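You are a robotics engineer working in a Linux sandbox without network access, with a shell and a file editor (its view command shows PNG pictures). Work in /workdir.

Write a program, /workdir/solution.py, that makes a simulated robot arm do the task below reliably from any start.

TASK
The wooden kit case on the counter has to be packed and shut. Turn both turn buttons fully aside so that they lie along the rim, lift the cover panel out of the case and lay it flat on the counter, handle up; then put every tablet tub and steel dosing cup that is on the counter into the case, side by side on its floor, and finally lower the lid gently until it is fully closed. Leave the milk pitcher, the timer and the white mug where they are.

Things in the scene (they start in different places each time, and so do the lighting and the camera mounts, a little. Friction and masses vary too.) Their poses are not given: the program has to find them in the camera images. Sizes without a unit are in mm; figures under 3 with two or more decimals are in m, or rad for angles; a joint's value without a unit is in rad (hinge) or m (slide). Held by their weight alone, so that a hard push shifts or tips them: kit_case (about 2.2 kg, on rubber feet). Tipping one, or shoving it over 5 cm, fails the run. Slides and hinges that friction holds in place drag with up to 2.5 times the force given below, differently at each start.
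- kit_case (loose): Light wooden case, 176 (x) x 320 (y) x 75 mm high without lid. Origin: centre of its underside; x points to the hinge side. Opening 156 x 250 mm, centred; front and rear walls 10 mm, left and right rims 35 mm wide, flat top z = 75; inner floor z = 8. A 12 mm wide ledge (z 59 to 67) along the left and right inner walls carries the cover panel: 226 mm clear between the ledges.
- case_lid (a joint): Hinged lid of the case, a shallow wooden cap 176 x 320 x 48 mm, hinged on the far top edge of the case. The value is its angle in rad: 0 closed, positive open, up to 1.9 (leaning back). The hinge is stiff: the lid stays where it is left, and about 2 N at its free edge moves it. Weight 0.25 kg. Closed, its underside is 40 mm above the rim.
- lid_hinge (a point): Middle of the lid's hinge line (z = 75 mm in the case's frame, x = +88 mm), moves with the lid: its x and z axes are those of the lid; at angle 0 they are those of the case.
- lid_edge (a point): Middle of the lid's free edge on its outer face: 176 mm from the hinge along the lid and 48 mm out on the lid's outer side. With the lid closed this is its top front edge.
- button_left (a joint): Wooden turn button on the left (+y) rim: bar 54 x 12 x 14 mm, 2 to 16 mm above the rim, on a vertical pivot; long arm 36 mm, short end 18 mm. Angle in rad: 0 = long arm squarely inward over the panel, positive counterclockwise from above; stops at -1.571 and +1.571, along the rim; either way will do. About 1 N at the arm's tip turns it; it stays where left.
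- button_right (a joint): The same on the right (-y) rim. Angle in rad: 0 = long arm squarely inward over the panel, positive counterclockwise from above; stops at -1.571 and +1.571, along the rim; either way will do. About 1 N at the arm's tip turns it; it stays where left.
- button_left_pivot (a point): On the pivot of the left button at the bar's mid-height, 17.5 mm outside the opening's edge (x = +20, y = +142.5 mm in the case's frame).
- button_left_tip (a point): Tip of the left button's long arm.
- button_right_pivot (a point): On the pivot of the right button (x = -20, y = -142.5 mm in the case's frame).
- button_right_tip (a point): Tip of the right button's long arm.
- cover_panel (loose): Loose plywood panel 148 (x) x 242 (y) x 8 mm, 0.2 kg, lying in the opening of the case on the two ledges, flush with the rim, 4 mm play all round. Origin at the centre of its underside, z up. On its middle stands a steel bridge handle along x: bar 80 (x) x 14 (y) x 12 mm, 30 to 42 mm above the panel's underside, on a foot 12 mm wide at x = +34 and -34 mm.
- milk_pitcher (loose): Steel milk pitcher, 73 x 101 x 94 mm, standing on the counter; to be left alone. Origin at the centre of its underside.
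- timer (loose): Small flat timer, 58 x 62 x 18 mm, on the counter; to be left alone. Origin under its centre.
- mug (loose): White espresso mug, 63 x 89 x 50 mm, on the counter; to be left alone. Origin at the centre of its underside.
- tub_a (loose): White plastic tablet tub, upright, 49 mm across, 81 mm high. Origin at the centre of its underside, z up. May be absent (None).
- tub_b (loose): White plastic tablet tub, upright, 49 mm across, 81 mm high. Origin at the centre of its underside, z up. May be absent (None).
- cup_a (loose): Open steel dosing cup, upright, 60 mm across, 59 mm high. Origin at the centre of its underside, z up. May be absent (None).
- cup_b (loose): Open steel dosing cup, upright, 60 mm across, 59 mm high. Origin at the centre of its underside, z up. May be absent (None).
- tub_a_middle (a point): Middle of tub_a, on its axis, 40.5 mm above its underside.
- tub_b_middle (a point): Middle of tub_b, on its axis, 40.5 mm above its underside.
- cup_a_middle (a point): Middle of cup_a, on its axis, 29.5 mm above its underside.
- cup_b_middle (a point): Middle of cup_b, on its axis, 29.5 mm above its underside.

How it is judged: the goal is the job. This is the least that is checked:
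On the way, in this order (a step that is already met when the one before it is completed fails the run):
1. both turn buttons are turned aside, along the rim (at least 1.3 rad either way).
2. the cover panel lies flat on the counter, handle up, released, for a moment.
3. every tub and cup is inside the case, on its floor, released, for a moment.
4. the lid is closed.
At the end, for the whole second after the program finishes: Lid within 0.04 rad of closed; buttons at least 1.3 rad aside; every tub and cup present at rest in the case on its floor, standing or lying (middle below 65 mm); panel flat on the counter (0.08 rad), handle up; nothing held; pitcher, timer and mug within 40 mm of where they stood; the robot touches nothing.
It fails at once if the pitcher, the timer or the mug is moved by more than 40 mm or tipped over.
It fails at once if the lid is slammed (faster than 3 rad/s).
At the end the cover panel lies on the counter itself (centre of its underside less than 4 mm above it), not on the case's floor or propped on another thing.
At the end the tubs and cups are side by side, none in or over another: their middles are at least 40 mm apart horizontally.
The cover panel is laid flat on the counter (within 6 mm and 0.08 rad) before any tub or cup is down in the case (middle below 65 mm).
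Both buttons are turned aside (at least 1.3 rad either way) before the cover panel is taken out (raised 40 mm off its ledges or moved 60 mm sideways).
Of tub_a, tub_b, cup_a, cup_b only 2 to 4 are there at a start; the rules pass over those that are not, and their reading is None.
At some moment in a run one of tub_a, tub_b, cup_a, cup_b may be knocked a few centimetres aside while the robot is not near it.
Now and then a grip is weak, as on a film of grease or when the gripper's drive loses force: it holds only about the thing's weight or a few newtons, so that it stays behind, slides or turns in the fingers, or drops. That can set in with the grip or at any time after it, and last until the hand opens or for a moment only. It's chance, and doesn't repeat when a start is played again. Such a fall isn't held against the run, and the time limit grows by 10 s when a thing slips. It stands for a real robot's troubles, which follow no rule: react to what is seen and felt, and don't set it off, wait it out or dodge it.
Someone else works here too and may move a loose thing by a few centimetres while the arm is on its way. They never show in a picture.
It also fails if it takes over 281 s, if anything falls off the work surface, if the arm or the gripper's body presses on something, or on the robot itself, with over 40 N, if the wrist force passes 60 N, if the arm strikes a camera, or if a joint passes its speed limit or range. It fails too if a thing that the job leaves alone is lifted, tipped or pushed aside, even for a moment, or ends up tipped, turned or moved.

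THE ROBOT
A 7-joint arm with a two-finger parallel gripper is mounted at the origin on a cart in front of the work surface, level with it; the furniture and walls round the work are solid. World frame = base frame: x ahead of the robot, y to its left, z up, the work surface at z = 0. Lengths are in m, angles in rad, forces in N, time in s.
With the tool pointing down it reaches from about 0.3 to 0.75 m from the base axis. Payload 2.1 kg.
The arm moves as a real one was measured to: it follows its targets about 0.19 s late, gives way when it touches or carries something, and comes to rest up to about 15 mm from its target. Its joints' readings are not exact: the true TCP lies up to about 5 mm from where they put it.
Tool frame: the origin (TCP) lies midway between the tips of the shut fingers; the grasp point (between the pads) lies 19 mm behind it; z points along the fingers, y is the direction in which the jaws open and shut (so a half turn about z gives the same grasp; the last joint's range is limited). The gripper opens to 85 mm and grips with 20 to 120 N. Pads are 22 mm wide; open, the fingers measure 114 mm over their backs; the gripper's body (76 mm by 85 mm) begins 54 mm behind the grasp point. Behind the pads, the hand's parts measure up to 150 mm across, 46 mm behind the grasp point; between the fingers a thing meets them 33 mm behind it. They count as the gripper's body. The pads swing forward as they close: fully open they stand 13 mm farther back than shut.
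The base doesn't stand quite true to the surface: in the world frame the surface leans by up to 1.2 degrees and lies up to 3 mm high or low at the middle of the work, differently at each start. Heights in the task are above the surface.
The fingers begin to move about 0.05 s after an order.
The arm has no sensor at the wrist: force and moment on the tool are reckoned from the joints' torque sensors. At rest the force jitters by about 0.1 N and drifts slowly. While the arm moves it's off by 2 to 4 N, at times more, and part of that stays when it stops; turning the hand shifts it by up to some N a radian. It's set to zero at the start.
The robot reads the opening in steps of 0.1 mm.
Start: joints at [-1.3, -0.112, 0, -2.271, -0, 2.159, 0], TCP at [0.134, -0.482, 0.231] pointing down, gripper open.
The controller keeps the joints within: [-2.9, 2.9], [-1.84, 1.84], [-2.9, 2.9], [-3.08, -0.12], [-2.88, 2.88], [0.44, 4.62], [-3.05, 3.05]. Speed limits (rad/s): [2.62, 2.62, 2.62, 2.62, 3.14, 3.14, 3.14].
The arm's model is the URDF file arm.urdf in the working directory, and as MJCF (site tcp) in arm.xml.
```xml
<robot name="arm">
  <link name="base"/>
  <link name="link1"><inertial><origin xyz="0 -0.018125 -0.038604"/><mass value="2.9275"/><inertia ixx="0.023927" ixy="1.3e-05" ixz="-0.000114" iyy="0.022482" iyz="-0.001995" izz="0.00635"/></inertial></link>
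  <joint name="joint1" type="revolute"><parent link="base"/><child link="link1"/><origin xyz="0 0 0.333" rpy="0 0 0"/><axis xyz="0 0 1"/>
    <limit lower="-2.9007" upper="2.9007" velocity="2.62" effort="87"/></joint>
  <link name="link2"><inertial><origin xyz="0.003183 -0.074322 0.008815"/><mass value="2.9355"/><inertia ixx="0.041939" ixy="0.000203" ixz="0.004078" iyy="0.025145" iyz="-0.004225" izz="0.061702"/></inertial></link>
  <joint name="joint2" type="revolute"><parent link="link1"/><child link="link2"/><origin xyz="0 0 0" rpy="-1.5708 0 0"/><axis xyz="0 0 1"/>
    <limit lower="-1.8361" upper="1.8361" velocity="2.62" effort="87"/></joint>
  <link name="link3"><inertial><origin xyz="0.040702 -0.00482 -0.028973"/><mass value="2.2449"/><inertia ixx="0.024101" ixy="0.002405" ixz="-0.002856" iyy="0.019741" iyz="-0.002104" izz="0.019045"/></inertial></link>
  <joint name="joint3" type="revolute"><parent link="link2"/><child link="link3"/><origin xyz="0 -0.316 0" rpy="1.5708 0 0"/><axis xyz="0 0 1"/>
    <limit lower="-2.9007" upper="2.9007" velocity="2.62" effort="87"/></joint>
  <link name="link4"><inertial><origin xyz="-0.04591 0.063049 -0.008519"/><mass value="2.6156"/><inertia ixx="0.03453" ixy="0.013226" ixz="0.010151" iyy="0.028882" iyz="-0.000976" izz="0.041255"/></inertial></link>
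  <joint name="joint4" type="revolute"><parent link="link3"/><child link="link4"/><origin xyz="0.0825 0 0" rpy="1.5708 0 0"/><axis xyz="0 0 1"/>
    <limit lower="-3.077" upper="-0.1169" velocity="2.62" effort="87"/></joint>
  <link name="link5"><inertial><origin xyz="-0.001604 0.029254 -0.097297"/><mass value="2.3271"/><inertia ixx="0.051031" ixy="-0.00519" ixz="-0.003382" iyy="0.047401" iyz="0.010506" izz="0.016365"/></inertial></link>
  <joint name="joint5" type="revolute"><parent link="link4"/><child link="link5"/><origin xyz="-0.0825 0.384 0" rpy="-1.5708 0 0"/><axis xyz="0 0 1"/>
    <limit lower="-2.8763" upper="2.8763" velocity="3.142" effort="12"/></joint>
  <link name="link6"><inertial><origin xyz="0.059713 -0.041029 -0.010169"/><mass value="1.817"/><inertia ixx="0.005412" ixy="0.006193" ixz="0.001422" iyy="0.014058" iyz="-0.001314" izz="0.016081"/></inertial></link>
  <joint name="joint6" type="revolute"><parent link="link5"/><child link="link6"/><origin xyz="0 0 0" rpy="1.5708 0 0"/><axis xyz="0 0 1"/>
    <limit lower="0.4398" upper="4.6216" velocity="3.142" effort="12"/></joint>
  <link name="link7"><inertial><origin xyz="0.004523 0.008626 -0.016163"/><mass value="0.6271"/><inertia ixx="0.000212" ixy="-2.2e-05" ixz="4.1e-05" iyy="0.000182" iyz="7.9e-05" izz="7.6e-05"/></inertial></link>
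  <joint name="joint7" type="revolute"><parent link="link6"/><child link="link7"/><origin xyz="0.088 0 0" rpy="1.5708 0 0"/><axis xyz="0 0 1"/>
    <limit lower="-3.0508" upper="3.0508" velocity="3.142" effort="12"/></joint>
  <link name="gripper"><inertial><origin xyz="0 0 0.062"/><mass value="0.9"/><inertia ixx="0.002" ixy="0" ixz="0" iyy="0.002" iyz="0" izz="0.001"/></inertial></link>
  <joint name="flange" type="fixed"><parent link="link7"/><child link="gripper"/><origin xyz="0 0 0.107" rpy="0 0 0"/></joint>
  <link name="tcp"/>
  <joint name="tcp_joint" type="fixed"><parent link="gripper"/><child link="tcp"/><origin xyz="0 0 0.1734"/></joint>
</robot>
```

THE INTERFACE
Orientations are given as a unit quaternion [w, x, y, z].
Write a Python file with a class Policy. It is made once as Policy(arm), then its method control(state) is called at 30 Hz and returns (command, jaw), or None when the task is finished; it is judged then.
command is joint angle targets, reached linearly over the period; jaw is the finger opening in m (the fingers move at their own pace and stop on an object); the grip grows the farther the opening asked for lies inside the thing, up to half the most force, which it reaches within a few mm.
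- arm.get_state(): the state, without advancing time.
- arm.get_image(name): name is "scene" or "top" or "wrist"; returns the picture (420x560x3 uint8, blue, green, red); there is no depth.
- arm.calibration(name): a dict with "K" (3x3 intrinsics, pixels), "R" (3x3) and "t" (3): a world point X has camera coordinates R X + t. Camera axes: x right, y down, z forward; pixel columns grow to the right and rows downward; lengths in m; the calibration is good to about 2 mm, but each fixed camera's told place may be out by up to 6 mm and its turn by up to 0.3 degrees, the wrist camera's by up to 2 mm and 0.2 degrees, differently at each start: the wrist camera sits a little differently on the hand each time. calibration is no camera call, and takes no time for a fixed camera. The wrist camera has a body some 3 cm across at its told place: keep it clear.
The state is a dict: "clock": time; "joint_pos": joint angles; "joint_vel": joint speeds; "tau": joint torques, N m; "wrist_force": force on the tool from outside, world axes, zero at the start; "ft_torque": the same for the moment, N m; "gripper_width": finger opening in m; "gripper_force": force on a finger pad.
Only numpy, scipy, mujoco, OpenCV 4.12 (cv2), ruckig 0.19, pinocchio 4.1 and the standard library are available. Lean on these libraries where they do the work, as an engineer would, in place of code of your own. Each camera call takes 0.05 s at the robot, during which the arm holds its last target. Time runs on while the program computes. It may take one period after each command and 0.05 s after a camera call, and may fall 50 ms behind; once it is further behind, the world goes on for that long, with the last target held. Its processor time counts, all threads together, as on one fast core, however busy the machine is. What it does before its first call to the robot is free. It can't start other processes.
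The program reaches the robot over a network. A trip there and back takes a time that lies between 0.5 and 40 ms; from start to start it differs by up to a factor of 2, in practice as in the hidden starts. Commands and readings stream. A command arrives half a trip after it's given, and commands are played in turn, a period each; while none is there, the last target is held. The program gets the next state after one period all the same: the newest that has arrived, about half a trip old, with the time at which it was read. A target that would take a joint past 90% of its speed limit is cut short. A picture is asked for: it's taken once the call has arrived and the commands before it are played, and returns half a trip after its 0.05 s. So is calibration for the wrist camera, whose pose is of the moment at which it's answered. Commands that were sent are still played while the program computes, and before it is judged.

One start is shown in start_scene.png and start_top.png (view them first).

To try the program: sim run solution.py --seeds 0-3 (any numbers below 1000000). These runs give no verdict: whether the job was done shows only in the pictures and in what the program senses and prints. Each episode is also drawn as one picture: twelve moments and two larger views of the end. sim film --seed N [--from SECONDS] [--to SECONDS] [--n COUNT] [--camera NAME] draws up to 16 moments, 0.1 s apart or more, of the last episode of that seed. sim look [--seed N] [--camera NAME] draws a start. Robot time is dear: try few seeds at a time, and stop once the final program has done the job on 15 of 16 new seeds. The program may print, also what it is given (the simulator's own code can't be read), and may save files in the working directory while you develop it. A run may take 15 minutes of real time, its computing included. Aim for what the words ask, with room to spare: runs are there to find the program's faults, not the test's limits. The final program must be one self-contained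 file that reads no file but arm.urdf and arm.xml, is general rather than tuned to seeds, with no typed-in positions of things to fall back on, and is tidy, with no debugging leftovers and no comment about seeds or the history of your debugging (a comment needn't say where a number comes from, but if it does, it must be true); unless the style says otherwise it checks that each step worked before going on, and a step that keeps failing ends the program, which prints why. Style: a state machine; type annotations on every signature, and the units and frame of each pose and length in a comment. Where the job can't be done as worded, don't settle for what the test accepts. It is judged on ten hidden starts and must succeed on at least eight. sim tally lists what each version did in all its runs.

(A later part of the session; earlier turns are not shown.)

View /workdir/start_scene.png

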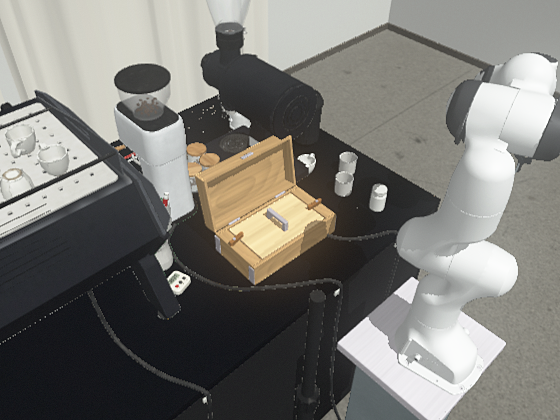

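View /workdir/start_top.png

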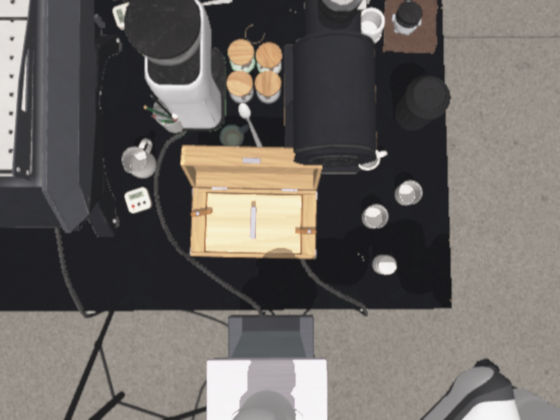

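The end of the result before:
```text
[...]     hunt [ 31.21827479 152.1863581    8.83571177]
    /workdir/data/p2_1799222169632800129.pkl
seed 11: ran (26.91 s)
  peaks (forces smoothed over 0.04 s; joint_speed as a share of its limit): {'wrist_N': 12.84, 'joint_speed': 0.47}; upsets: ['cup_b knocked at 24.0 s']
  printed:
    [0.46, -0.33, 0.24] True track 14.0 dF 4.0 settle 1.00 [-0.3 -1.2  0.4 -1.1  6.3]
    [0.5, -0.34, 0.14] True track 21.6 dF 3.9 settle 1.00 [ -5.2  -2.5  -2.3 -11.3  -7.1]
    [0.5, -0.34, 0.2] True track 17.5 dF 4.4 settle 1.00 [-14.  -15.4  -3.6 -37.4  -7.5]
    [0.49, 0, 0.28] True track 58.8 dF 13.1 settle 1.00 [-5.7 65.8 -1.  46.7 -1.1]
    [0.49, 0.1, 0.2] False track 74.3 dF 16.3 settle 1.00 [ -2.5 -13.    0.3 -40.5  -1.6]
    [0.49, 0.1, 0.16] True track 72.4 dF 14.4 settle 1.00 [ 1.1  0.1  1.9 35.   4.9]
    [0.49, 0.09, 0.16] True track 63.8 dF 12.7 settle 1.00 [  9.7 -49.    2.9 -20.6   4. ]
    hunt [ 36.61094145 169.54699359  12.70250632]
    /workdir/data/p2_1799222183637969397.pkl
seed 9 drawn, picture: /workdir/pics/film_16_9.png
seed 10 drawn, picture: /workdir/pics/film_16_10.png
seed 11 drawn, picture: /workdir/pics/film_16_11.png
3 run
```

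```bash
cd /workdir; cat > dev/id.py <<'E'
import pickle,numpy as np,mujoco
from scipy.ndimage import gaussian_filter1d as gf
np.set_printoptions(linewidth=200,suppress=True,precision=3)
log,pics=pickle.load(open('data/p1.pkl','rb'))
t=np.array([l[0]['clock'] for l in log]);q=np.array([l[0]['joint_pos'] for l in log]);v=np.array([l[0]['joint_vel'] for l in log]);tau=np.array([l[0]['tau'] for l in log]);c=np.array([l[1] for l in log])
a=np.gradient(gf(v,1,axis=0),t,axis=0)
m=mujoco.MjModel.from_xml_path('arm.xml');d=mujoco.MjData(m)
Ma=[];g=[]
for i in range(len(t)):
    d.qpos[:]=q[i];d.qvel[:]=v[i];mujoco.mj_forward(m,d);r=np.zeros(7);mujoco.mj_mulM(m,d,r,a[i].copy());Ma.append(r);g.append(d.qfrc_bias.copy())
Ma=np.array(Ma);g=np.array(g)
for j in (0,1,3,5,6):
  for dl in (0,.02,.04,.06,.08,.1,.13):
    e=np.interp(t-dl,t,c[:,j])-q[:,j]; k=np.abs(v[:,j])>0.015
    A=np.c_[v[:,j],Ma[:,j],np.sign(v[:,j]),np.ones(len(t))][k]
    x=np.linalg.lstsq(A,e[k],rcond=None)[0]
    print(j,dl,'D/K %.3f K %.0f f %.4f off %.4f rms %.2f'%(x[0],1/x[1],x[2],x[3],1000*np.std(A@x-e[k])))
import glob
log,_=pickle.load(open('data/p2_1799222183637969397.pkl','rb'))
print(np.array([l[0]['joint_pos'] for l in log[-60::2]])-log[-1][0]['joint_pos'])
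E
python3 dev/id.py
```

```text
0 0 D/K 0.208 K 55 f 0.0082 off 0.0082 rms 3.17
0 0.02 D/K 0.192 K 64 f 0.0079 off 0.0079 rms 2.79
0 0.04 D/K 0.175 K 76 f 0.0077 off 0.0077 rms 2.52
0 0.06 D/K 0.157 K 92 f 0.0075 off 0.0075 rms 2.37
0 0.08 D/K 0.139 K 114 f 0.0074 off 0.0074 rms 2.32
0 0.1 D/K 0.121 K 146 f 0.0072 off 0.0072 rms 2.35
0 0.13 D/K 0.093 K 219 f 0.0071 off 0.0071 rms 2.46
1 0 D/K 0.253 K 48 f 0.0148 off -0.0053 rms 9.25
1 0.02 D/K 0.239 K 54 f 0.0146 off -0.0055 rms 8.57
1 0.04 D/K 0.225 K 61 f 0.0144 off -0.0056 rms 8.01
1 0.06 D/K 0.210 K 70 f 0.0142 off -0.0057 rms 7.58
1 0.08 D/K 0.194 K 81 f 0.0141 off -0.0058 rms 7.29
1 0.1 D/K 0.177 K 95 f 0.0139 off -0.0059 rms 7.11
1 0.13 D/K 0.152 K 126 f 0.0137 off -0.0060 rms 7.02
3 0 D/K 0.291 K -106 f 0.0165 off 0.0073 rms 13.55
3 0.02 D/K 0.282 K -104 f 0.0157 off 0.0072 rms 12.45
3 0.04 D/K 0.271 K -103 f 0.0150 off 0.0070 rms 11.44
3 0.06 D/K 0.260 K -104 f 0.0144 off 0.0069 rms 10.56
3 0.08 D/K 0.246 K -105 f 0.0138 off 0.0067 rms 9.85
3 0.1 D/K 0.233 K -107 f 0.0133 off 0.0066 rms 9.29
3 0.13 D/K 0.209 K -113 f 0.0128 off 0.0063 rms 8.81
5 0 D/K 0.159 K -4 f 0.0265 off 0.0007 rms 12.04
5 0.02 D/K 0.145 K -4 f 0.0259 off 0.0005 rms 11.15
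5 0.04 D/K 0.130 K -5 f 0.0254 off 0.0003 rms 10.38
5 0.06 D/K 0.115 K -6 f 0.0249 off 0.0000 rms 9.74
5 0.08 D/K 0.099 K -7 f 0.0245 off -0.0002 rms 9.24
5 0.1 D/K 0.083 K -9 f 0.0240 off -0.0004 rms 8.85
5 0.13 D/K 0.057 K -14 f 0.0234 off -0.0006 rms 8.52
6 0 D/K 0.222 K 1 f 0.0222 off -0.0020 rms 3.69
6 0.02 D/K 0.206 K 2 f 0.0217 off -0.0020 rms 3.46
6 0.04 D/K 0.189 K 2 f 0.0212 off -0.0020 rms 3.31
6 0.06 D/K 0.171 K 3 f 0.0208 off -0.0019 rms 3.24
6 0.08 D/K 0.153 K 4 f 0.0205 off -0.0019 rms 3.20
6 0.1 D/K 0.135 K 5 f 0.0203 off -0.0019 rms 3.19
6 0.13 D/K 0.106 K 11 f 0.0201 off -0.0019 rms 3.17
[[-0.064 -0.011 -0.007 -0.004  0.     0.002 -0.102]
 [-0.017 -0.009  0.022 -0.004  0.002  0.002 -0.049]
 [ 0.011 -0.008  0.026 -0.004  0.002  0.002 -0.005]
 [ 0.003 -0.008  0.006 -0.004  0.002  0.002  0.   ]
 [-0.033 -0.008 -0.032 -0.002  0.002  0.002 -0.034]
 [-0.08  -0.008 -0.069  0.003  0.002  0.002 -0.087]
 [-0.122 -0.008 -0.087  0.007  0.002  0.002 -0.141]
 [-0.134 -0.008 -0.08   0.009  0.001  0.002 -0.166]
 [ 0.006 -0.006  0.049  0.006  0.001  0.002 -0.035]
 [ 0.021 -0.006  0.057  0.004  0.001  0.002 -0.02 ]
 [ 0.02  -0.006  0.05   0.001  0.001  0.002 -0.016]
 [-0.011 -0.006  0.01   0.001 -0.004  0.003 -0.03 ]
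 [-0.067 -0.006 -0.048  0.003 -0.012  0.004 -0.076]
 [-0.124 -0.006 -0.097  0.008 -0.016  0.006 -0.133]
 [-0.161 -0.007 -0.114  0.011 -0.016  0.008 -0.176]
 [-0.152 -0.01  -0.094  0.011 -0.016  0.008 -0.176]
 [-0.11  -0.011 -0.05   0.011 -0.016  0.008 -0.136]
 [-0.055 -0.011 -0.001  0.009 -0.016  0.008 -0.077]
 [-0.003 -0.011  0.034  0.003 -0.015  0.007 -0.016]
 [ 0.027 -0.011  0.039 -0.005 -0.014  0.005  0.023]
 [ 0.013 -0.011  0.014 -0.014 -0.013  0.005  0.02 ]
 [-0.03  -0.011 -0.029 -0.016 -0.013  0.005 -0.02 ]
 [-0.081 -0.011 -0.072 -0.013 -0.013  0.005 -0.075]
 [-0.128 -0.011 -0.095 -0.006 -0.013  0.005 -0.133]
 [-0.144 -0.011 -0.089 -0.002 -0.013  0.005 -0.165]
 [-0.122 -0.01  -0.058 -0.001 -0.009  0.005 -0.154]
 [-0.077 -0.008 -0.015 -0.001 -0.003  0.004 -0.111]
 [-0.027 -0.004  0.021 -0.001 -0.     0.001 -0.057]
 [ 0.011 -0.     0.031 -0.001 -0.     0.    -0.006]
 [ 0.012  0.     0.017 -0.001 -0.     0.     0.008]]
```

```bash
cd /workdir; python3 - <<'E'
s=open('src/c_motion.py').read()
s=s.replace('''SERVO_P = 1.2               # outer joint loop: proportional gain
SERVO_I = 4.0               # 1/s, integral gain
SERVO_CREEP = 0.05 ''','''STICTION = np.array([8, 11, 6, 13, 10, 18, 18]) * 1e-3   # rad, by which each joint stops short
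SERVO_I = 2.0               # 1/s, integral gain of the outer joint loop
SERVO_CREEP = 0.03 ''')
s=s.replace('''        lead = LAG * (self.plan[-1] - self.plan[-2]) / PERIOD
        joints = self.plan[-1] + lead + np.clip(SERVO_P * error, -0.06, 0.06) + self.trim
''','''        step = self.plan[-1] - self.plan[-2]
        self.slack = np.clip(self.slack + 6 * step, -STICTION, STICTION)
        joints = self.plan[-1] + LAG * step / PERIOD + self.slack + self.trim
''')
s=s.replace('''        self.forces: deque''','''        self.slack = np.zeros(7)                       # rad, fed forward against stiction
        self.forces: deque''')
open('src/c_motion.py','w').write(s)
p=open('dev/probe2.py').read()
tail=p[p.index('import pickle,time'):].replace("s.log.append((st,s.r.pose[:3],s.r.forward(s.r.plan[0])[0]))\n        return s.r.command()","c=s.r.command(); s.log.append((st,s.r.pose[:3],s.r.forward(s.r.plan[0])[0],c[0],s.r.plan[-1]))\n        return c")
open('dev/p2tail.py','w').write("JAW_OPEN=0.085\ndef ramp(v,a,b): return np.clip((v-a)/(b-a),0,1)\n"+tail)
E
cat src/a_head.py src/c_motion.py dev/p2tail.py > dev/probe2.py; mkdir -p data/old; mv data/p2_* data/old; sim run dev/probe2.py --seeds 7-8
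```

```text
seed 7: ran (20.83 s)
  peaks (forces smoothed over 0.04 s; joint_speed as a share of its limit): {'wrist_N': 2.63, 'joint_speed': 0.37}
  printed:
    [0.46, -0.33, 0.24] True track 18.1 dF 3.3 settle 1.00 [ 0.1  2.5  0.7  7.8 -9.3]
    [0.5, -0.34, 0.14] True track 29.0 dF 4.3 settle 1.00 [-2.1 -1.2 -0.   1.3 -4.1]
    [0.5, -0.34, 0.2] True track 22.4 dF 2.8 settle 1.00 [ -2.6  -4.7  -1.4 -10.7  -2.4]
    [0.49, 0, 0.28] True track 23.0 dF 3.6 settle 1.00 [5.5 2.2 2.6 6.5 6.1]
    [0.49, 0.1, 0.2] True track 34.6 dF 4.5 settle 1.00 [-2.   2.4 -2.9  7.3 -5.3]
    [0.49, 0.1, 0.16] True track 6.1 dF 2.4 settle 1.00 [ 3.4  2.2  3.2  6.  13.4]
    [0.49, 0.09, 0.16] True track 5.2 dF 1.8 settle 1.00 [-1.3 -0.4 -0.5  3.8 -4.5]
    hunt [1.76005938 7.76617177 0.90802174]
    /workdir/data/p2_1799222255434812880.pkl
seed 8: ran (20.86 s)
  peaks (forces smoothed over 0.04 s; joint_speed as a share of its limit): {'wrist_N': 2.61, 'joint_speed': 0.37}; upsets: ['tub_a was moved 16 mm at 4.0 s', 'cup_a knocked at 16.1 s']
  printed:
    [0.46, -0.33, 0.24] True track 18.2 dF 6.3 settle 1.00 [ -0.1   2.7   0.4   7.7 -10.1]
    [0.5, -0.34, 0.14] True track 29.0 dF 2.8 settle 1.00 [-1.6 -1.   0.1  1.7 -3.7]
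    [0.5, -0.34, 0.2] True track 21.3 dF 3.0 settle 1.00 [ -3.2  -3.8   0.  -11.2  -3.4]
    [0.49, 0, 0.28] True track 25.8 dF 3.7 settle 1.00 [3.4 2.2 1.8 6.5 0.1]
    [0.49, 0.1, 0.2] True track 33.4 dF 2.8 settle 1.00 [-2.2  2.6 -2.7  7.8 -4.7]
    [0.49, 0.1, 0.16] True track 5.3 dF 2.4 settle 1.00 [ 3.6  2.8  3.4  7.2 13.9]
    [0.49, 0.09, 0.16] True track 6.7 dF 2.3 settle 1.00 [-3.5 -0.1 -1.8  2.2 -7.5]
    hunt [4.58831998 5.08881943 7.08789397]
    /workdir/data/p2_1799222253998504992.pkl
seed 7 drawn, picture: /workdir/pics/film_18_7.png
seed 8 drawn, picture: /workdir/pics/film_18_8.png
2 run
```

```bash
cd /workdir; cat > dev/id2.py <<'E'
import pickle,numpy as np,glob
np.set_printoptions(linewidth=220,suppress=True,precision=1)
log,pics=pickle.load(open(sorted(glob.glob('data/p2_*'))[-1],'rb'))
for i in list(range(0,330,3))+list(range(len(log)-90,len(log),4)):
    st,p,pr,c,pl=log[i]; print(i,'%.2f'%st['clock'],'e',(pl-st['joint_pos'])*1000,'c-q',(c-st['joint_pos'])*1000,'v',st['joint_vel'][[0,1,3]]*1000)
E
python3 dev/id2.py
```

```text
0 0.00 e [ 0. -0. -0. -0. -0. -0. -0.] c-q [ 0.3 -0.  -0.2 -0.  -0.  -0.  -0. ] v [-0.1 -0.2 -0.8]
3 0.09 e [ 1.  -0.2 -0.  -0.2  0.  -0.  -0.4] c-q [ 9.8 -2.4 -0.4 -2.4 -0.  -0.  -3.8] v [-0.2 -0.1 -0. ]
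6 0.19 e [ 6.9 -1.7 -0.2 -1.7  0.  -0.  -2.8] c-q [ 31.2 -15.8  -0.6 -15.6  -0.1  -0.1 -25.7] v [-0.6  1.4  0.3]
9 0.29 e [20.5 -5.6 -1.3 -5.1 -0.  -0.1 -8.4] c-q [ 66.7 -27.2  -2.  -26.6  -0.1  -0.7 -42.1] v [ 78.  -0. -12.]
12 0.39 e [ 36.1 -11.6  -2.2  -8.2  -0.   -0.3  -8.5] c-q [108.8 -40.3  -3.3 -32.9  -0.2  -3.  -51.4] v [221.5  -0.5 -38. ]
15 0.49 e [ 49.5 -16.7  -3.1  -9.2  -0.   -1.   -9.6] c-q [148.9 -46.7  -4.8 -33.2  -0.3  -9.  -60.4] v [400.9 -29.2 -50.9]
18 0.59 e [ 55.8 -15.8  -5.   -6.4  -0.   -2.4 -12.6] c-q [175.2 -42.8  -7.5 -24.6  -0.4 -21.1 -68.4] v [582.3 -63.5 -54.7]
21 0.69 e [ 51.2  -8.   -7.9   1.5  -0.1  -3.8 -16.7] c-q [179.  -21.2 -11.8  10.9  -0.5 -28.6 -74.9] v [718.4 -67.4 -36.6]
24 0.79 e [ 38.1   3.8 -11.1  11.9  -0.1  -1.2 -22.2] c-q [165.8  14.2 -17.   42.4  -0.5 -27.  -82.5] v [760.3 -44.8   0.2]
27 0.89 e [ 25.   17.5 -13.1  23.7  -0.1  -4.5 -28.1] c-q [148.7  39.2 -21.5  66.8  -0.5 -33.3 -92.1] v [708.6   6.   64.3]
30 0.99 e [ 18.6  32.5 -13.3  36.3  -0.1  -7.9 -31.3] c-q [ 135.9   66.4  -27.3   93.4   -0.6  -40.  -100.5] v [609.3  46.6 122.4]
33 1.09 e [ 20.2  46.  -13.2  47.6  -0.1  -9.  -31.2] c-q [ 130.8   93.8  -33.   120.4   -0.5  -44.1 -106. ] v [522.4 131.6 204.3]
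36 1.19 e [ 26.8  55.1 -12.9  56.3  -0.1 -10.4 -29.4] c-q [ 131.   117.8  -36.2  145.6   -0.5  -49.  -109.6] v [478.2 226.7 292.9]
39 1.29 e [ 31.4  58.5  -9.6  61.2  -0.  -12.5 -25.9] c-q [ 126.8  133.7  -35.1  164.4   -0.4  -54.4 -108.9] v [478.5 315.9 379.6]
42 1.39 e [ 28.8  54.   -5.3  58.6  -0.  -13.8 -19.4] c-q [108.8 133.8 -32.2 166.4  -0.4 -57.6 -98.3] v [467.2 386.7 454. ]
45 1.49 e [ 18.2  39.7  -2.4  45.1  -0.  -12.8 -11.3] c-q [ 77.7 114.6 -30.  145.9  -0.3 -56.  -79.1] v [409.7 415.5 482. ]
48 1.59 e [ 4.6 17.9 -1.  23.1 -0.  -9.1 -3.8] c-q [ 42.8  81.2 -28.8 108.5  -0.3 -49.8 -57.3] v [290.8 378.6 429.8]
51 1.69 e [-6.1 -5.5  0.4 -1.3 -0.  -3.9  2.8] c-q [ 12.7  42.3 -27.5  64.7  -0.2 -40.8 -36.4] v [143.6 280.5 309.1]
54 1.79 e [ -9.8 -24.    2.6 -20.5   0.    1.2   8. ] c-q [ -4.6  10.4 -24.9  29.6  -0.2 -32.6 -21.3] v [  3.2 151.6 158.9]
57 1.89 e [ -9.3 -32.3   9.6 -29.   -0.    4.6  10.2] c-q [-11.2  -6.8 -16.6  11.9  -0.2 -27.5 -14.7] v [-4.2 27.  27.2]
60 1.99 e [ -5.9 -32.7  17.5 -29.6  -0.    6.6  10.2] c-q [ -9.4 -15.8  -5.6   3.3  -0.2 -24.4  -9.5] v [-61.7  -0.3   0.5]
63 2.09 e [  0.5 -32.6  20.6 -29.6   0.    7.6  10.2] c-q [ -3.3 -25.3   1.4  -5.6  -0.2 -21.9  -4.4] v [-57.8  -2.6   0.3]
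66 2.19 e [  3.9 -31.6  20.7 -29.6   0.    8.5  10.2] c-q [  0.7 -30.7   8.7 -14.5  -0.2 -19.4   0.6] v [ -4.3 -19.2   0.8]
69 2.29 e [  3.9 -28.8  19.7 -29.6  -0.   10.7  10.2] c-q [  4.5 -33.9  11.7 -23.4  -0.2 -15.1   5.7] v [ -0.4 -33.4   0.5]
72 2.39 e [  3.9 -25.3  15.7 -29.2  -0.   13.8  10.2] c-q [  8.3 -35.7  11.1 -30.   -0.2  -9.5  10.7] v [ -1.  -38.  -15.4]
75 2.49 e [  3.8 -21.2   9.3 -25.9  -0.   14.8  10.2] c-q [ 10.9 -36.1   7.1 -32.1  -0.2  -4.5  15.8] v [  7.1 -42.7 -48.9]
78 2.59 e [  2.  -16.9   4.  -20.6  -0.   14.8  10.2] c-q [  9.7 -35.4   2.9 -31.3  -0.2   1.4  20.8] v [ 27.  -43.2 -53.8]
81 2.69 e [ -0.6 -12.5   0.6 -15.5  -0.   14.8   9.7] c-q [  7.1 -33.9  -0.2 -29.6  -0.2   7.4  23.2] v [ 21.1 -43.  -46.1]
84 2.79 e [ -2.   -8.4  -1.1 -11.6  -0.   14.8   7.1] c-q [  5.4 -31.7  -2.  -28.2  -0.2  13.4  22.3] v [  6.8 -39.8 -34.6]
87 2.89 e [-2.2 -4.6 -1.5 -8.8 -0.  14.8  5.2] c-q [  1.8 -29.1  -4.1 -27.4  -0.2  19.3  21.5] v [ -1.1 -34.  -22.6]
90 3.20 e [-2.   1.9 -1.3 -5.2  0.  15.  -1.5] c-q [ -1.4 -22.7  -6.2 -26.1   0.1  27.3  14.7] v [-1.7 -7.5 -4.7]
93 3.30 e [-1.7  2.9 -1.2 -6.8  0.7 18.8 -5.2] c-q [ -4.2 -17.6  -7.8 -47.9   6.4  73.1   2.5] v [-3.6 -0.9 -7. ]
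96 3.40 e [ -0.7   5.8  -0.4 -13.    3.7  30.1 -19. ] c-q [ -3.4  -6.1  -7.2 -83.5  21.8 129.3 -37.6] v [-17.6  -1.1 -65.9]
99 3.50 e [  1.2  13.4   0.7 -16.7  12.2  41.8 -51.6] c-q [  -2.8   15.5   -6.  -107.3   45.   190.1 -113. ] v [ -19.5   -1.  -261. ]
102 3.60 e [  1.6  27.3   0.9 -12.   27.1  57.5 -91. ] c-q [  -6.4   47.4   -4.8 -114.5   80.9  249.3 -203.3] v [  -2.2   42.9 -394.6]
105 3.70 e [   0.3   41.8    0.9    0.1   40.4   61.5 -117. ] c-q [ -14.8   82.1   -3.8  -97.5  120.8  271.8 -277.3] v [  -4.6  164.9 -452.1]
108 3.80 e [   0.6   49.3    0.9   20.6   49.3   41.7 -121.9] c-q [ -16.5  102.7   -2.8  -55.6  151.1  233.8 -306.4] v [ -32.2  308.8 -424.3]
111 3.90 e [  5.   42.6   0.9  43.   44.2   2.3 -97.1] c-q [ -10.1   94.4   -1.7   -6.4  147.3  148.3 -268.6] v [ -67.3  417.7 -281. ]
114 4.00 e [ 11.2  21.1   0.9  55.   21.1 -36.8 -45.9] c-q [  -1.2   58.1   -0.7   28.2  101.2   54.8 -171.1] v [-52.7 423.6 -69.4]
117 4.10 e [ 14.6  -4.5   0.9  53.9  -8.1 -60.8   8.4] c-q [  5.4  13.5   0.3  44.1  39.9 -15.2 -62.4] v [-13.8 270.6  21.8]
120 4.20 e [ 14.9 -19.    0.8  46.9 -22.9 -64.6  37.6] c-q [ 11.7 -14.6   0.6  48.6   2.9 -48.7   2.9] v [ -0.1  78.  104.1]
123 4.30 e [ 14.5 -20.3  -0.9  34.4 -23.1 -62.7  39.7] c-q [ 16.3 -22.   -1.2  44.2  -7.5 -63.7  21. ] v [ 15.  -14.7 163.6]
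126 4.40 e [ 11.3 -17.2  -2.7  16.9 -23.1 -48.4  39.7] c-q [ 15.5 -22.7  -3.4  31.3 -15.1 -60.1  31.9] v [ 48.2 -47.7 165.5]
129 4.50 e [  6.1 -11.6  -3.4   3.1 -23.1 -31.   38.7] c-q [ 11.9 -19.8  -5.7  19.  -22.7 -50.1  39.8] v [ 50.2 -61.1 106.4]
132 4.60 e [  1.9  -5.9  -3.4  -4.5 -23.1 -17.   34.2] c-q [  8.4 -15.6  -9.4  10.9 -30.3 -39.   42.4] v [ 30.6 -50.5  49.5]
135 4.70 e [  0.3  -1.8  -3.4  -7.2 -21.9  -8.   29. ] c-q [  6.9 -12.1 -13.1   6.8 -34.7 -30.   43.5] v [  0.1 -29.6   9.5]
138 4.80 e [  0.3  -0.1  -3.2  -7.4 -17.2  -4.3  22.6] c-q [  6.9 -10.5 -16.6   2.1 -33.8 -26.3  42. ] v [ 0.2 -4.8 -0.2]
141 4.90 e [  0.3  -0.   -2.   -7.4 -12.2  -2.2  15.7] c-q [  7.  -10.4 -15.8  -2.3 -31.5 -24.2  37.7] v [-0.4  0.8 -1.3]
144 5.00 e [ 0.3 -0.   0.9 -7.4 -8.1  1.1 10.4] c-q [  7.1 -10.4 -13.   -6.8 -29.3 -20.8  32.4] v [-0.1 -0.4  0.4]
147 5.10 e [ 0.3 -0.   3.3 -7.4 -5.   5.1  7.6] c-q [  7.1 -10.4 -10.1 -11.2 -27.4 -16.1  29.6] v [ 0.1  0.3 -2.9]
150 5.20 e [ 0.3 -0.   4.1 -6.2 -2.9  7.7  6.4] c-q [  7.2 -10.5  -7.4 -11.4 -26.  -12.   28.4] v [ -0.    0.7 -22.9]
153 5.30 e [ 0.3 -0.   4.1 -3.2 -1.3  8.3  5.8] c-q [  7.3 -10.5  -3.6  -9.3 -24.8  -7.9  27.8] v [ -0.    0.2 -30.1]
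156 5.62 e [-0.2 -0.4  4.1  0.3  1.1  7.8  6. ] c-q [  6.6 -14.1   0.2  -4.9 -22.6  -7.8  29.2] v [ 1.1  0.4 -0.2]
159 5.72 e [-0.6 -3.7  4.   1.3 -0.   3.5  7.2] c-q [  5.4 -45.1   2.9   4.4 -32.1 -42.8  40.9] v [1.7 0.1 0.2]
162 5.82 e [ -1.2 -11.7   2.3   4.1  -2.3  -7.9  10.2] c-q [  3.7 -64.2   1.8  29.4 -49.5 -71.8  67.3] v [  0.2 -34.3  -1.3]
165 5.92 e [ -2.1 -14.7  -0.2   5.2   1.6 -15.7   6.6] c-q [  0.9 -72.8  -0.6  35.9 -46.6 -86.8  72.9] v [   0.1 -152.9   83.7]
168 6.02 e [ -3.   -8.2  -1.5  -3.1  10.  -13.1  -9.3] c-q [ -3.3 -66.5  -2.8  27.9 -35.8 -85.5  55.4] v [   0.1 -234.3  165.8]
171 6.12 e [ -3.8   3.9  -1.5 -12.1  13.5  -2.8 -20.5] c-q [ -7.7 -52.   -5.1  17.2 -28.7 -74.2  39.8] v [  -0.1 -251.3  117.6]
174 6.22 e [ -3.7  14.9  -1.5 -13.9  13.2   4.8 -25.7] c-q [ -8.2 -36.4  -7.4  12.6 -25.4 -63.8  28.9] v [ -21.9 -207.    48.7]
177 6.32 e [ -1.3  20.4  -1.1  -9.9  11.3   6.8 -25.3] c-q [ -6.  -24.7  -8.   14.2 -24.  -58.   23.2] v [ -36.5 -139.2   11.8]
180 6.42 e [  1.5  20.8   0.6  -4.1   9.1   5.9 -21.8] c-q [ -2.8 -14.7  -6.3  16.5 -22.6 -50.2  17.2] v [-31.6 -78.3  10.1]
183 6.52 e [  3.6  20.3   1.9  -1.4   8.1   8.2 -19.5] c-q [  0.5  -2.4  -4.6  13.4 -19.  -32.3   9.2] v [-19.  -38.6  21.3]
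186 6.62 e [  4.4  20.3   2.2  -1.6   8.1  12.7 -18.8] c-q [  3.6   9.6  -1.9   8.1 -14.4 -14.1   0.6] v [ 1.6 -0.4  7.7]
189 6.72 e [  4.4  20.    2.2  -1.6   8.   15.2 -18.8] c-q [ 7.6 16.8  1.5  4.2 -9.3 -6.1 -6.6] v [0.9 6.7 0.6]
192 6.82 e [  4.4  17.4   1.5  -1.6   8.   15.6 -18.8] c-q [ 11.4  17.9   2.2   1.7  -4.7  -0.6 -13.4] v [ 0.7 47.9 -1.6]
195 6.92 e [  3.3  11.3  -1.1  -1.2   8.   15.6 -18.6] c-q [ 11.2  14.5  -0.4   0.6  -0.1   5.6 -19. ] v [24.7 70.3 -3.7]
198 7.02 e [  0.1   4.4  -3.4  -1.    8.   15.6 -17.5] c-q [  8.2   8.9  -3.2  -0.4   4.5  11.7 -21.4] v [35.  63.8  0.3]
201 7.12 e [ -2.7  -0.8  -4.3  -1.    8.   15.6 -16.1] c-q [  5.    3.9  -6.   -1.6   9.1  17.8 -23.4] v [20.  37.6  0.6]
204 7.22 e [ -3.5  -3.2  -4.3  -1.    8.   15.6 -14.4] c-q [  1.5   0.9  -9.9  -2.8  13.7  23.9 -24.7] v [-1.6 11.  -1. ]
207 7.32 e [ -3.5  -3.5  -4.3  -1.    8.   15.  -13.9] c-q [ -2.2  -3.1 -12.7  -4.   18.3  27.4 -28.9] v [ 0.7  0.5 -0. ]
210 7.42 e [ -3.5  -3.5  -2.4  -1.    8.   10.7 -13.9] c-q [ -5.9  -6.8 -11.5  -5.2  22.9  25.6 -34.7] v [-2.   0.1  1.4]
213 7.52 e [ -2.1  -3.5   0.9  -1.    8.    5.8 -12.1] c-q [ -5.  -10.5  -8.3  -6.4  27.5  22.2 -34.1] v [-26.6   0.1   0. ]
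216 7.62 e [ 1.1 -3.6  3.  -1.   7.8  1.6 -8.7] c-q [ -1.9 -14.2  -5.7  -7.6  30.9  18.6 -30.7] v [-31.3  -0.2  -1.1]
219 7.72 e [ 3.5 -3.5  3.8 -1.   5.2 -1.6 -6.3] c-q [  1.1 -17.9  -3.1  -8.9  29.6  15.2 -28.3] v [-15.8  -0.2   0.2]
222 7.82 e [ 4.3 -3.5  3.9 -1.3  2.2 -3.9 -4.8] c-q [  7.3 -20.8   0.7 -13.2  26.5  12.  -25.3] v [ 1.4 -7.8  0.2]
225 7.92 e [ 7.3 -5.7  3.7 -4.5 -1.2 -5.1  0.7] c-q [ 35.5 -32.    3.3 -45.6  18.9   6.   -9.6] v [ -1.3 -19.2   0.3]
228 8.02 e [ 15.6 -16.6   1.6 -14.9  -8.   -8.1  16.6] c-q [ 61.3 -61.5   1.7 -79.1   0.7  -5.8  29.8] v [ 68.9 -14.2 -31.1]
231 8.12 e [ 22.6 -37.5  -1.  -24.  -21.1 -15.2  47.6] c-q [  90.  -106.9   -0.8 -107.1  -28.6  -25.4   95.9] v [ 211.7  -65.  -199. ]
234 8.22 e [ 29.7 -62.2  -3.6 -29.1 -40.7 -27.3  83.4] c-q [ 120.5 -156.8   -4.  -126.2  -66.   -52.8  169.9] v [ 330.3 -180.7 -277.7]
237 8.32 e [ 37.1 -80.2  -5.7 -32.3 -56.9 -36.7 106. ] c-q [ 149.2 -194.9   -7.1 -133.7  -95.8  -80.3  228.7] v [ 458.9 -355.3 -317.5]
240 8.42 e [ 40.6 -82.3  -7.5 -29.2 -55.2 -40.4 107.3] c-q [ 166.6 -206.4  -10.3 -124.1 -101.5 -100.3  254.3] v [ 592.9 -527.9 -337.5]
243 8.52 e [ 37.1 -66.2  -9.7 -18.6 -43.9 -37.4  90.9] c-q [ 169.3 -185.9  -14.2 -100.6  -91.5 -108.9  249.1] v [ 689.1 -628.2 -315.5]
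246 8.62 e [ 30.4 -38.9 -12.   -3.3 -30.5 -30.7  68.2] c-q [ 165.3 -147.2  -18.7  -70.1  -76.2 -110.   230.7] v [ 712.6 -622.7 -257.9]
249 8.72 e [ 26.8 -10.4 -12.9  14.1 -19.4 -24.4  50.1] c-q [ 162.2 -105.7  -23.2  -35.4  -61.1 -108.2  212.3] v [ 682.1 -516.4 -185.1]
252 8.82 e [ 29.   12.8 -12.9  31.6 -11.3 -21.9  40. ] c-q [ 162.5  -65.   -28.7   23.6  -47.5 -107.1  197.5] v [ 636.3 -370.6  -86.1]
255 8.92 e [ 32.6  30.1 -12.9  45.8  -5.6 -23.1  32.2] c-q [ 155.9  -26.5  -34.3   61.3  -35.4 -103.1  175.1] v [ 609.1 -247.1    9.7]
258 9.02 e [ 28.6  44.4 -12.4  52.   -1.7 -28.1  19.4] c-q [130.3   8.4 -37.4  80.1 -25.7 -96.1 135.7] v [ 590.5 -140.1  177.4]
261 9.12 e [ 14.5  52.1  -9.7  44.7   0.3 -21.5   1.5] c-q [ 87.6  33.4 -36.9  76.8 -20.1 -73.3  84.7] v [500.6 -24.7 246.3]
264 9.22 e [ -1.6  52.9  -6.1  32.9   0.8 -11.4 -14.2] c-q [ 41.5  52.8 -34.8  62.1 -17.5 -46.2  35.8] v [319.5  16.7 186.2]
267 9.32 e [-12.2  49.3  -2.   22.9   0.8  -2.8 -22.4] c-q [  5.7  63.4 -31.4  47.3 -16.2 -23.2   0.1] v [116.7  79.2 114.8]
270 9.42 e [-13.1  37.8   3.6  16.1   0.9  -0.  -21.6] c-q [-11.1  60.8 -25.5  39.  -15.5 -13.  -16.8] v [  0.1 152.9  50.8]
273 9.52 e [-11.8  20.7  14.7  12.3   2.2  -0.1 -21.5] c-q [-15.1  48.9 -12.2  37.1 -13.8 -11.8 -25.8] v [-44.  183.   30.8]
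276 9.62 e [ -4.7   3.3  21.6   9.    3.4  -0.1 -17.5] c-q [ -9.6  33.3  -1.3  35.8 -11.  -11.9 -25.7] v [-83.  157.6  37.4]
279 9.72 e [ 2.3 -9.8 23.4  4.8  3.4 -0.1 -9.9] c-q [ -2.4  19.    6.1  32.8  -7.3 -11.9 -20.6] v [-48.7 103.5  46. ]
282 9.82 e [  3.9 -17.   23.3   0.2   3.4  -0.1  -5.3] c-q [  1.9   8.8  12.6  28.6  -3.6 -11.9 -17.4] v [-0.9 41.8 42.4]
285 9.92 e [  3.9 -18.7  20.9  -3.4   3.5  -0.1  -2.4] c-q [  5.7   2.4  14.7  24.6   0.1 -12.  -15.1] v [ 0.1 -2.6 30.6]
288 10.02 e [  3.9 -18.7  14.6  -7.    3.4  -0.1  -1. ] c-q [  9.5  -4.3  11.8  19.8   3.8 -12.  -14.4] v [-0.1 -1.  35.7]
291 10.12 e [  3.3 -18.7   7.  -10.4   3.4  -0.1  -1. ] c-q [ 10.6 -11.1   6.1  14.6   7.5 -12.  -15.6] v [18.4 -0.4 32.9]
294 10.22 e [  0.7 -18.6   1.5 -13.6   3.5  -0.1  -1. ] c-q [  8.3 -17.7   1.2   8.9  11.2 -12.  -16.9] v [29.3 -3.1 27.9]
297 10.32 e [ -1.7 -17.3  -1.8 -15.6   3.5  -0.1  -1. ] c-q [  5.7 -20.   -2.3   3.9  14.9 -12.1 -18.1] v [ 17.5 -24.4   9.3]
300 10.42 e [ -2.8 -14.   -3.1 -15.8   3.5  -0.1  -1. ] c-q [  4.1 -19.7  -4.1  -2.5  18.6 -12.1 -19.4] v [  4.  -37.8  -0.5]
303 10.52 e [ -2.9 -10.7  -3.1 -15.8   3.5  -0.1  -1. ] c-q [  0.4 -18.7  -7.8  -8.7  22.3 -12.1 -20.7] v [  0.5 -26.4   0.8]
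306 10.82 e [ -2.6  -9.1  -2.7 -16.    3.1   0.5  -0.7] c-q [ -1.7 -22.3 -10.9 -19.9  25.6  -5.  -20.5] v [-0.1 -0.2 -2.5]
309 10.93 e [  0.6 -10.5  -2.1 -20.9   2.5   7.8   2.5] c-q [  5.4 -40.4 -11.8 -64.9  26.4  52.2 -10.5] v [  0.4  -0.  -14.5]
312 11.03 e [ 11.6 -14.4   0.3 -35.   -0.3  32.3  13.6] c-q [  33.5  -58.5   -9.5 -109.6   23.3  116.6   19.9] v [  -0.7  -25.  -103.5]
315 11.12 e [ 33.8 -16.4   1.2 -52.5  -4.8  59.2  37.1] c-q [  81.2  -67.3   -7.5 -163.4   15.5  194.1   71.9] v [  32.   -89.8 -278.2]
318 11.22 e [ 56.9 -13.4   1.2 -67.1 -13.1  81.9  68.5] c-q [ 128.7  -63.3   -5.9 -205.2   -1.1  262.6  133.5] v [ 226.  -118.8 -477.4]
321 11.32 e [ 63.7  -4.8   1.2 -66.4 -23.6  88.8  84.3] c-q [ 151.2  -44.8   -4.3 -211.8  -27.9  293.2  175.6] v [ 478.1 -100.1 -666.6]
324 11.43 e [ 48.4   6.4   0.2 -44.  -39.5  68.8  81. ] c-q [ 133.7    0.3   -4.7 -173.5  -60.4  260.9  182.6] v [ 616.5  -27.3 -743.3]
327 11.53 e [ 18.7  14.7  -4.1  -5.9 -49.7  27.8  59. ] c-q [  86.5   14.9   -9.5 -107.1  -77.9  178.3  150.5] v [ 582.    27.5 -690.6]
464 16.30 e [-5.1  0.1 -0.6  3.4  6.6 -1.7 -8.1] c-q [ -8.2 -12.1 -12.3  -4.1  25.8 -11.2 -46.9] v [  0.3   0.5 -26.4]
468 16.43 e [-10.2  -1.8   4.2   2.8   9.2  -0.7 -13.7] c-q [-17.1 -25.9  -6.8  -2.8  41.5 -13.  -58.3] v [-40.9  -1.5   0.6]
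472 16.57 e [-7.5 -2.8  6.2  0.8  2.6 -0.1 -6.9] c-q [-13.3 -29.4  -3.4   0.6  35.2 -13.3 -49.8] v [-78.  -21.8   0.2]
476 16.70 e [-0.3  2.4  6.8  0.  -3.7  0.2  3.8] c-q [ -1.5 -22.8   1.    2.3  26.3 -13.6 -32. ] v [-54.8 -56.3  -0.4]
480 16.83 e [ 2.7  9.   6.8  0.  -5.2  0.2  8.3] c-q [  5.3 -14.    5.8   2.7  21.  -13.7 -23.9] v [ -0.7 -35.3  -0.5]
484 16.97 e [ 2.7 11.4  5.1 -0.  -5.2  0.2  9.2] c-q [ 10.   -7.8   5.8   2.7  15.6 -13.6 -19.7] v [-0.2  1.   0.1]
488 17.10 e [ 2.1 11.4  0.6  0.  -5.2  0.2  9.2] c-q [ 12.1  -0.8   1.8   2.7  10.2 -13.6 -13.2] v [15.9 -0.3 -0.2]
492 17.23 e [-1.1 11.4 -2.5  0.  -5.2  0.9  9.2] c-q [  8.9   6.2  -1.6   2.7   4.8 -12.8  -6.8] v [23.6  0.5  0. ]
496 17.37 e [-3.1 10.4 -3.4  0.2 -5.3  3.6  9.2] c-q [ 6.3  9.2 -5.4  2.9 -0.6 -9.4 -0.3] v [ 5.2 18.3 -4.4]
500 17.50 e [-3.1  6.6 -3.4  0.8 -5.2  4.1  9.2] c-q [  1.4   7.5 -10.3   3.9  -6.   -4.8   6.2] v [-0.6 35.4 -1.5]
504 17.63 e [-3.1  2.5 -2.8  0.8 -5.2  4.1  9.2] c-q [ -3.5   4.5 -12.5   5.1 -11.4   0.4  12.6] v [ 0.1 22.2  0.3]
508 17.77 e [-2.2  1.   1.4  0.8 -5.3  4.1  9.2] c-q [ -4.3   3.7  -8.4   6.2 -16.8   5.5  19.1] v [-22.    0.4   0.5]
512 18.12 e [ 2.8  1.   5.   0.8 -5.2  4.1  9.2] c-q [  4.2   5.4  -0.7   7.3 -22.2  10.6  25.5] v [ 0.3 -0.2  0. ]
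516 18.25 e [ 2.8  1.   5.   0.8 -5.2  4.1  9.2] c-q [  9.    7.    4.6   8.5 -26.5  15.7  31.2] v [-0.2  0.2  0.4]
520 18.38 e [ 2.8  1.   3.2  0.8 -2.5  3.9  9.2] c-q [ 13.7   8.6   5.    9.6 -24.9  19.6  31.2] v [ 2.2 -0.2 -0.1]
524 18.52 e [ 0.5  1.  -1.3  0.8 -0.7  1.2  9.2] c-q [ 11.9  10.3   0.5  10.8 -23.4  17.5  31.2] v [31.3  0.7 -0.6]
528 18.65 e [-3.2  1.  -3.9  0.8 -0.2 -0.6  8.4] c-q [  7.7  11.9  -2.9  11.9 -23.   15.7  30.4] v [18.1  0.1  0.5]
532 18.78 e [-4.1  1.  -4.2  0.8  0.  -1.   8.2] c-q [  3.6  13.6  -7.3  13.  -22.8  14.2  30.2] v [ 0.6  0.2 -0.5]
536 18.92 e [-4.1  1.  -4.2  0.8  0.1 -1.   7. ] c-q [ -1.5  15.2 -12.4  14.1 -22.7  12.7  29. ] v [ 0.6 -0.3 -0.9]
540 19.05 e [-4.   0.9 -2.1  0.8  0.1 -1.   3.8] c-q [ -6.5  16.7 -11.2  15.3 -22.7  11.2  25.8] v [-3.8  1.9 -0.8]
544 19.18 e [-1.2  0.3  1.8  0.8  0.1 -1.   3.2] c-q [ -4.3  16.2  -7.1  16.4 -22.7   9.7  25.2] v [-35.2   7.2  -0. ]
548 19.32 e [ 2.7 -0.6  3.9  0.9  0.1 -1.   3.2] c-q [  0.   15.3  -4.2  17.6 -22.7   8.2  25.2] v [-19.3   4.6   0.8]
552 19.45 e [ 3.7 -0.9  4.1  0.7  0.1 -1.   3.2] c-q [  4.   14.    1.   18.3 -22.7   6.7  25.2] v [-0.3  0.1  2.6]
```

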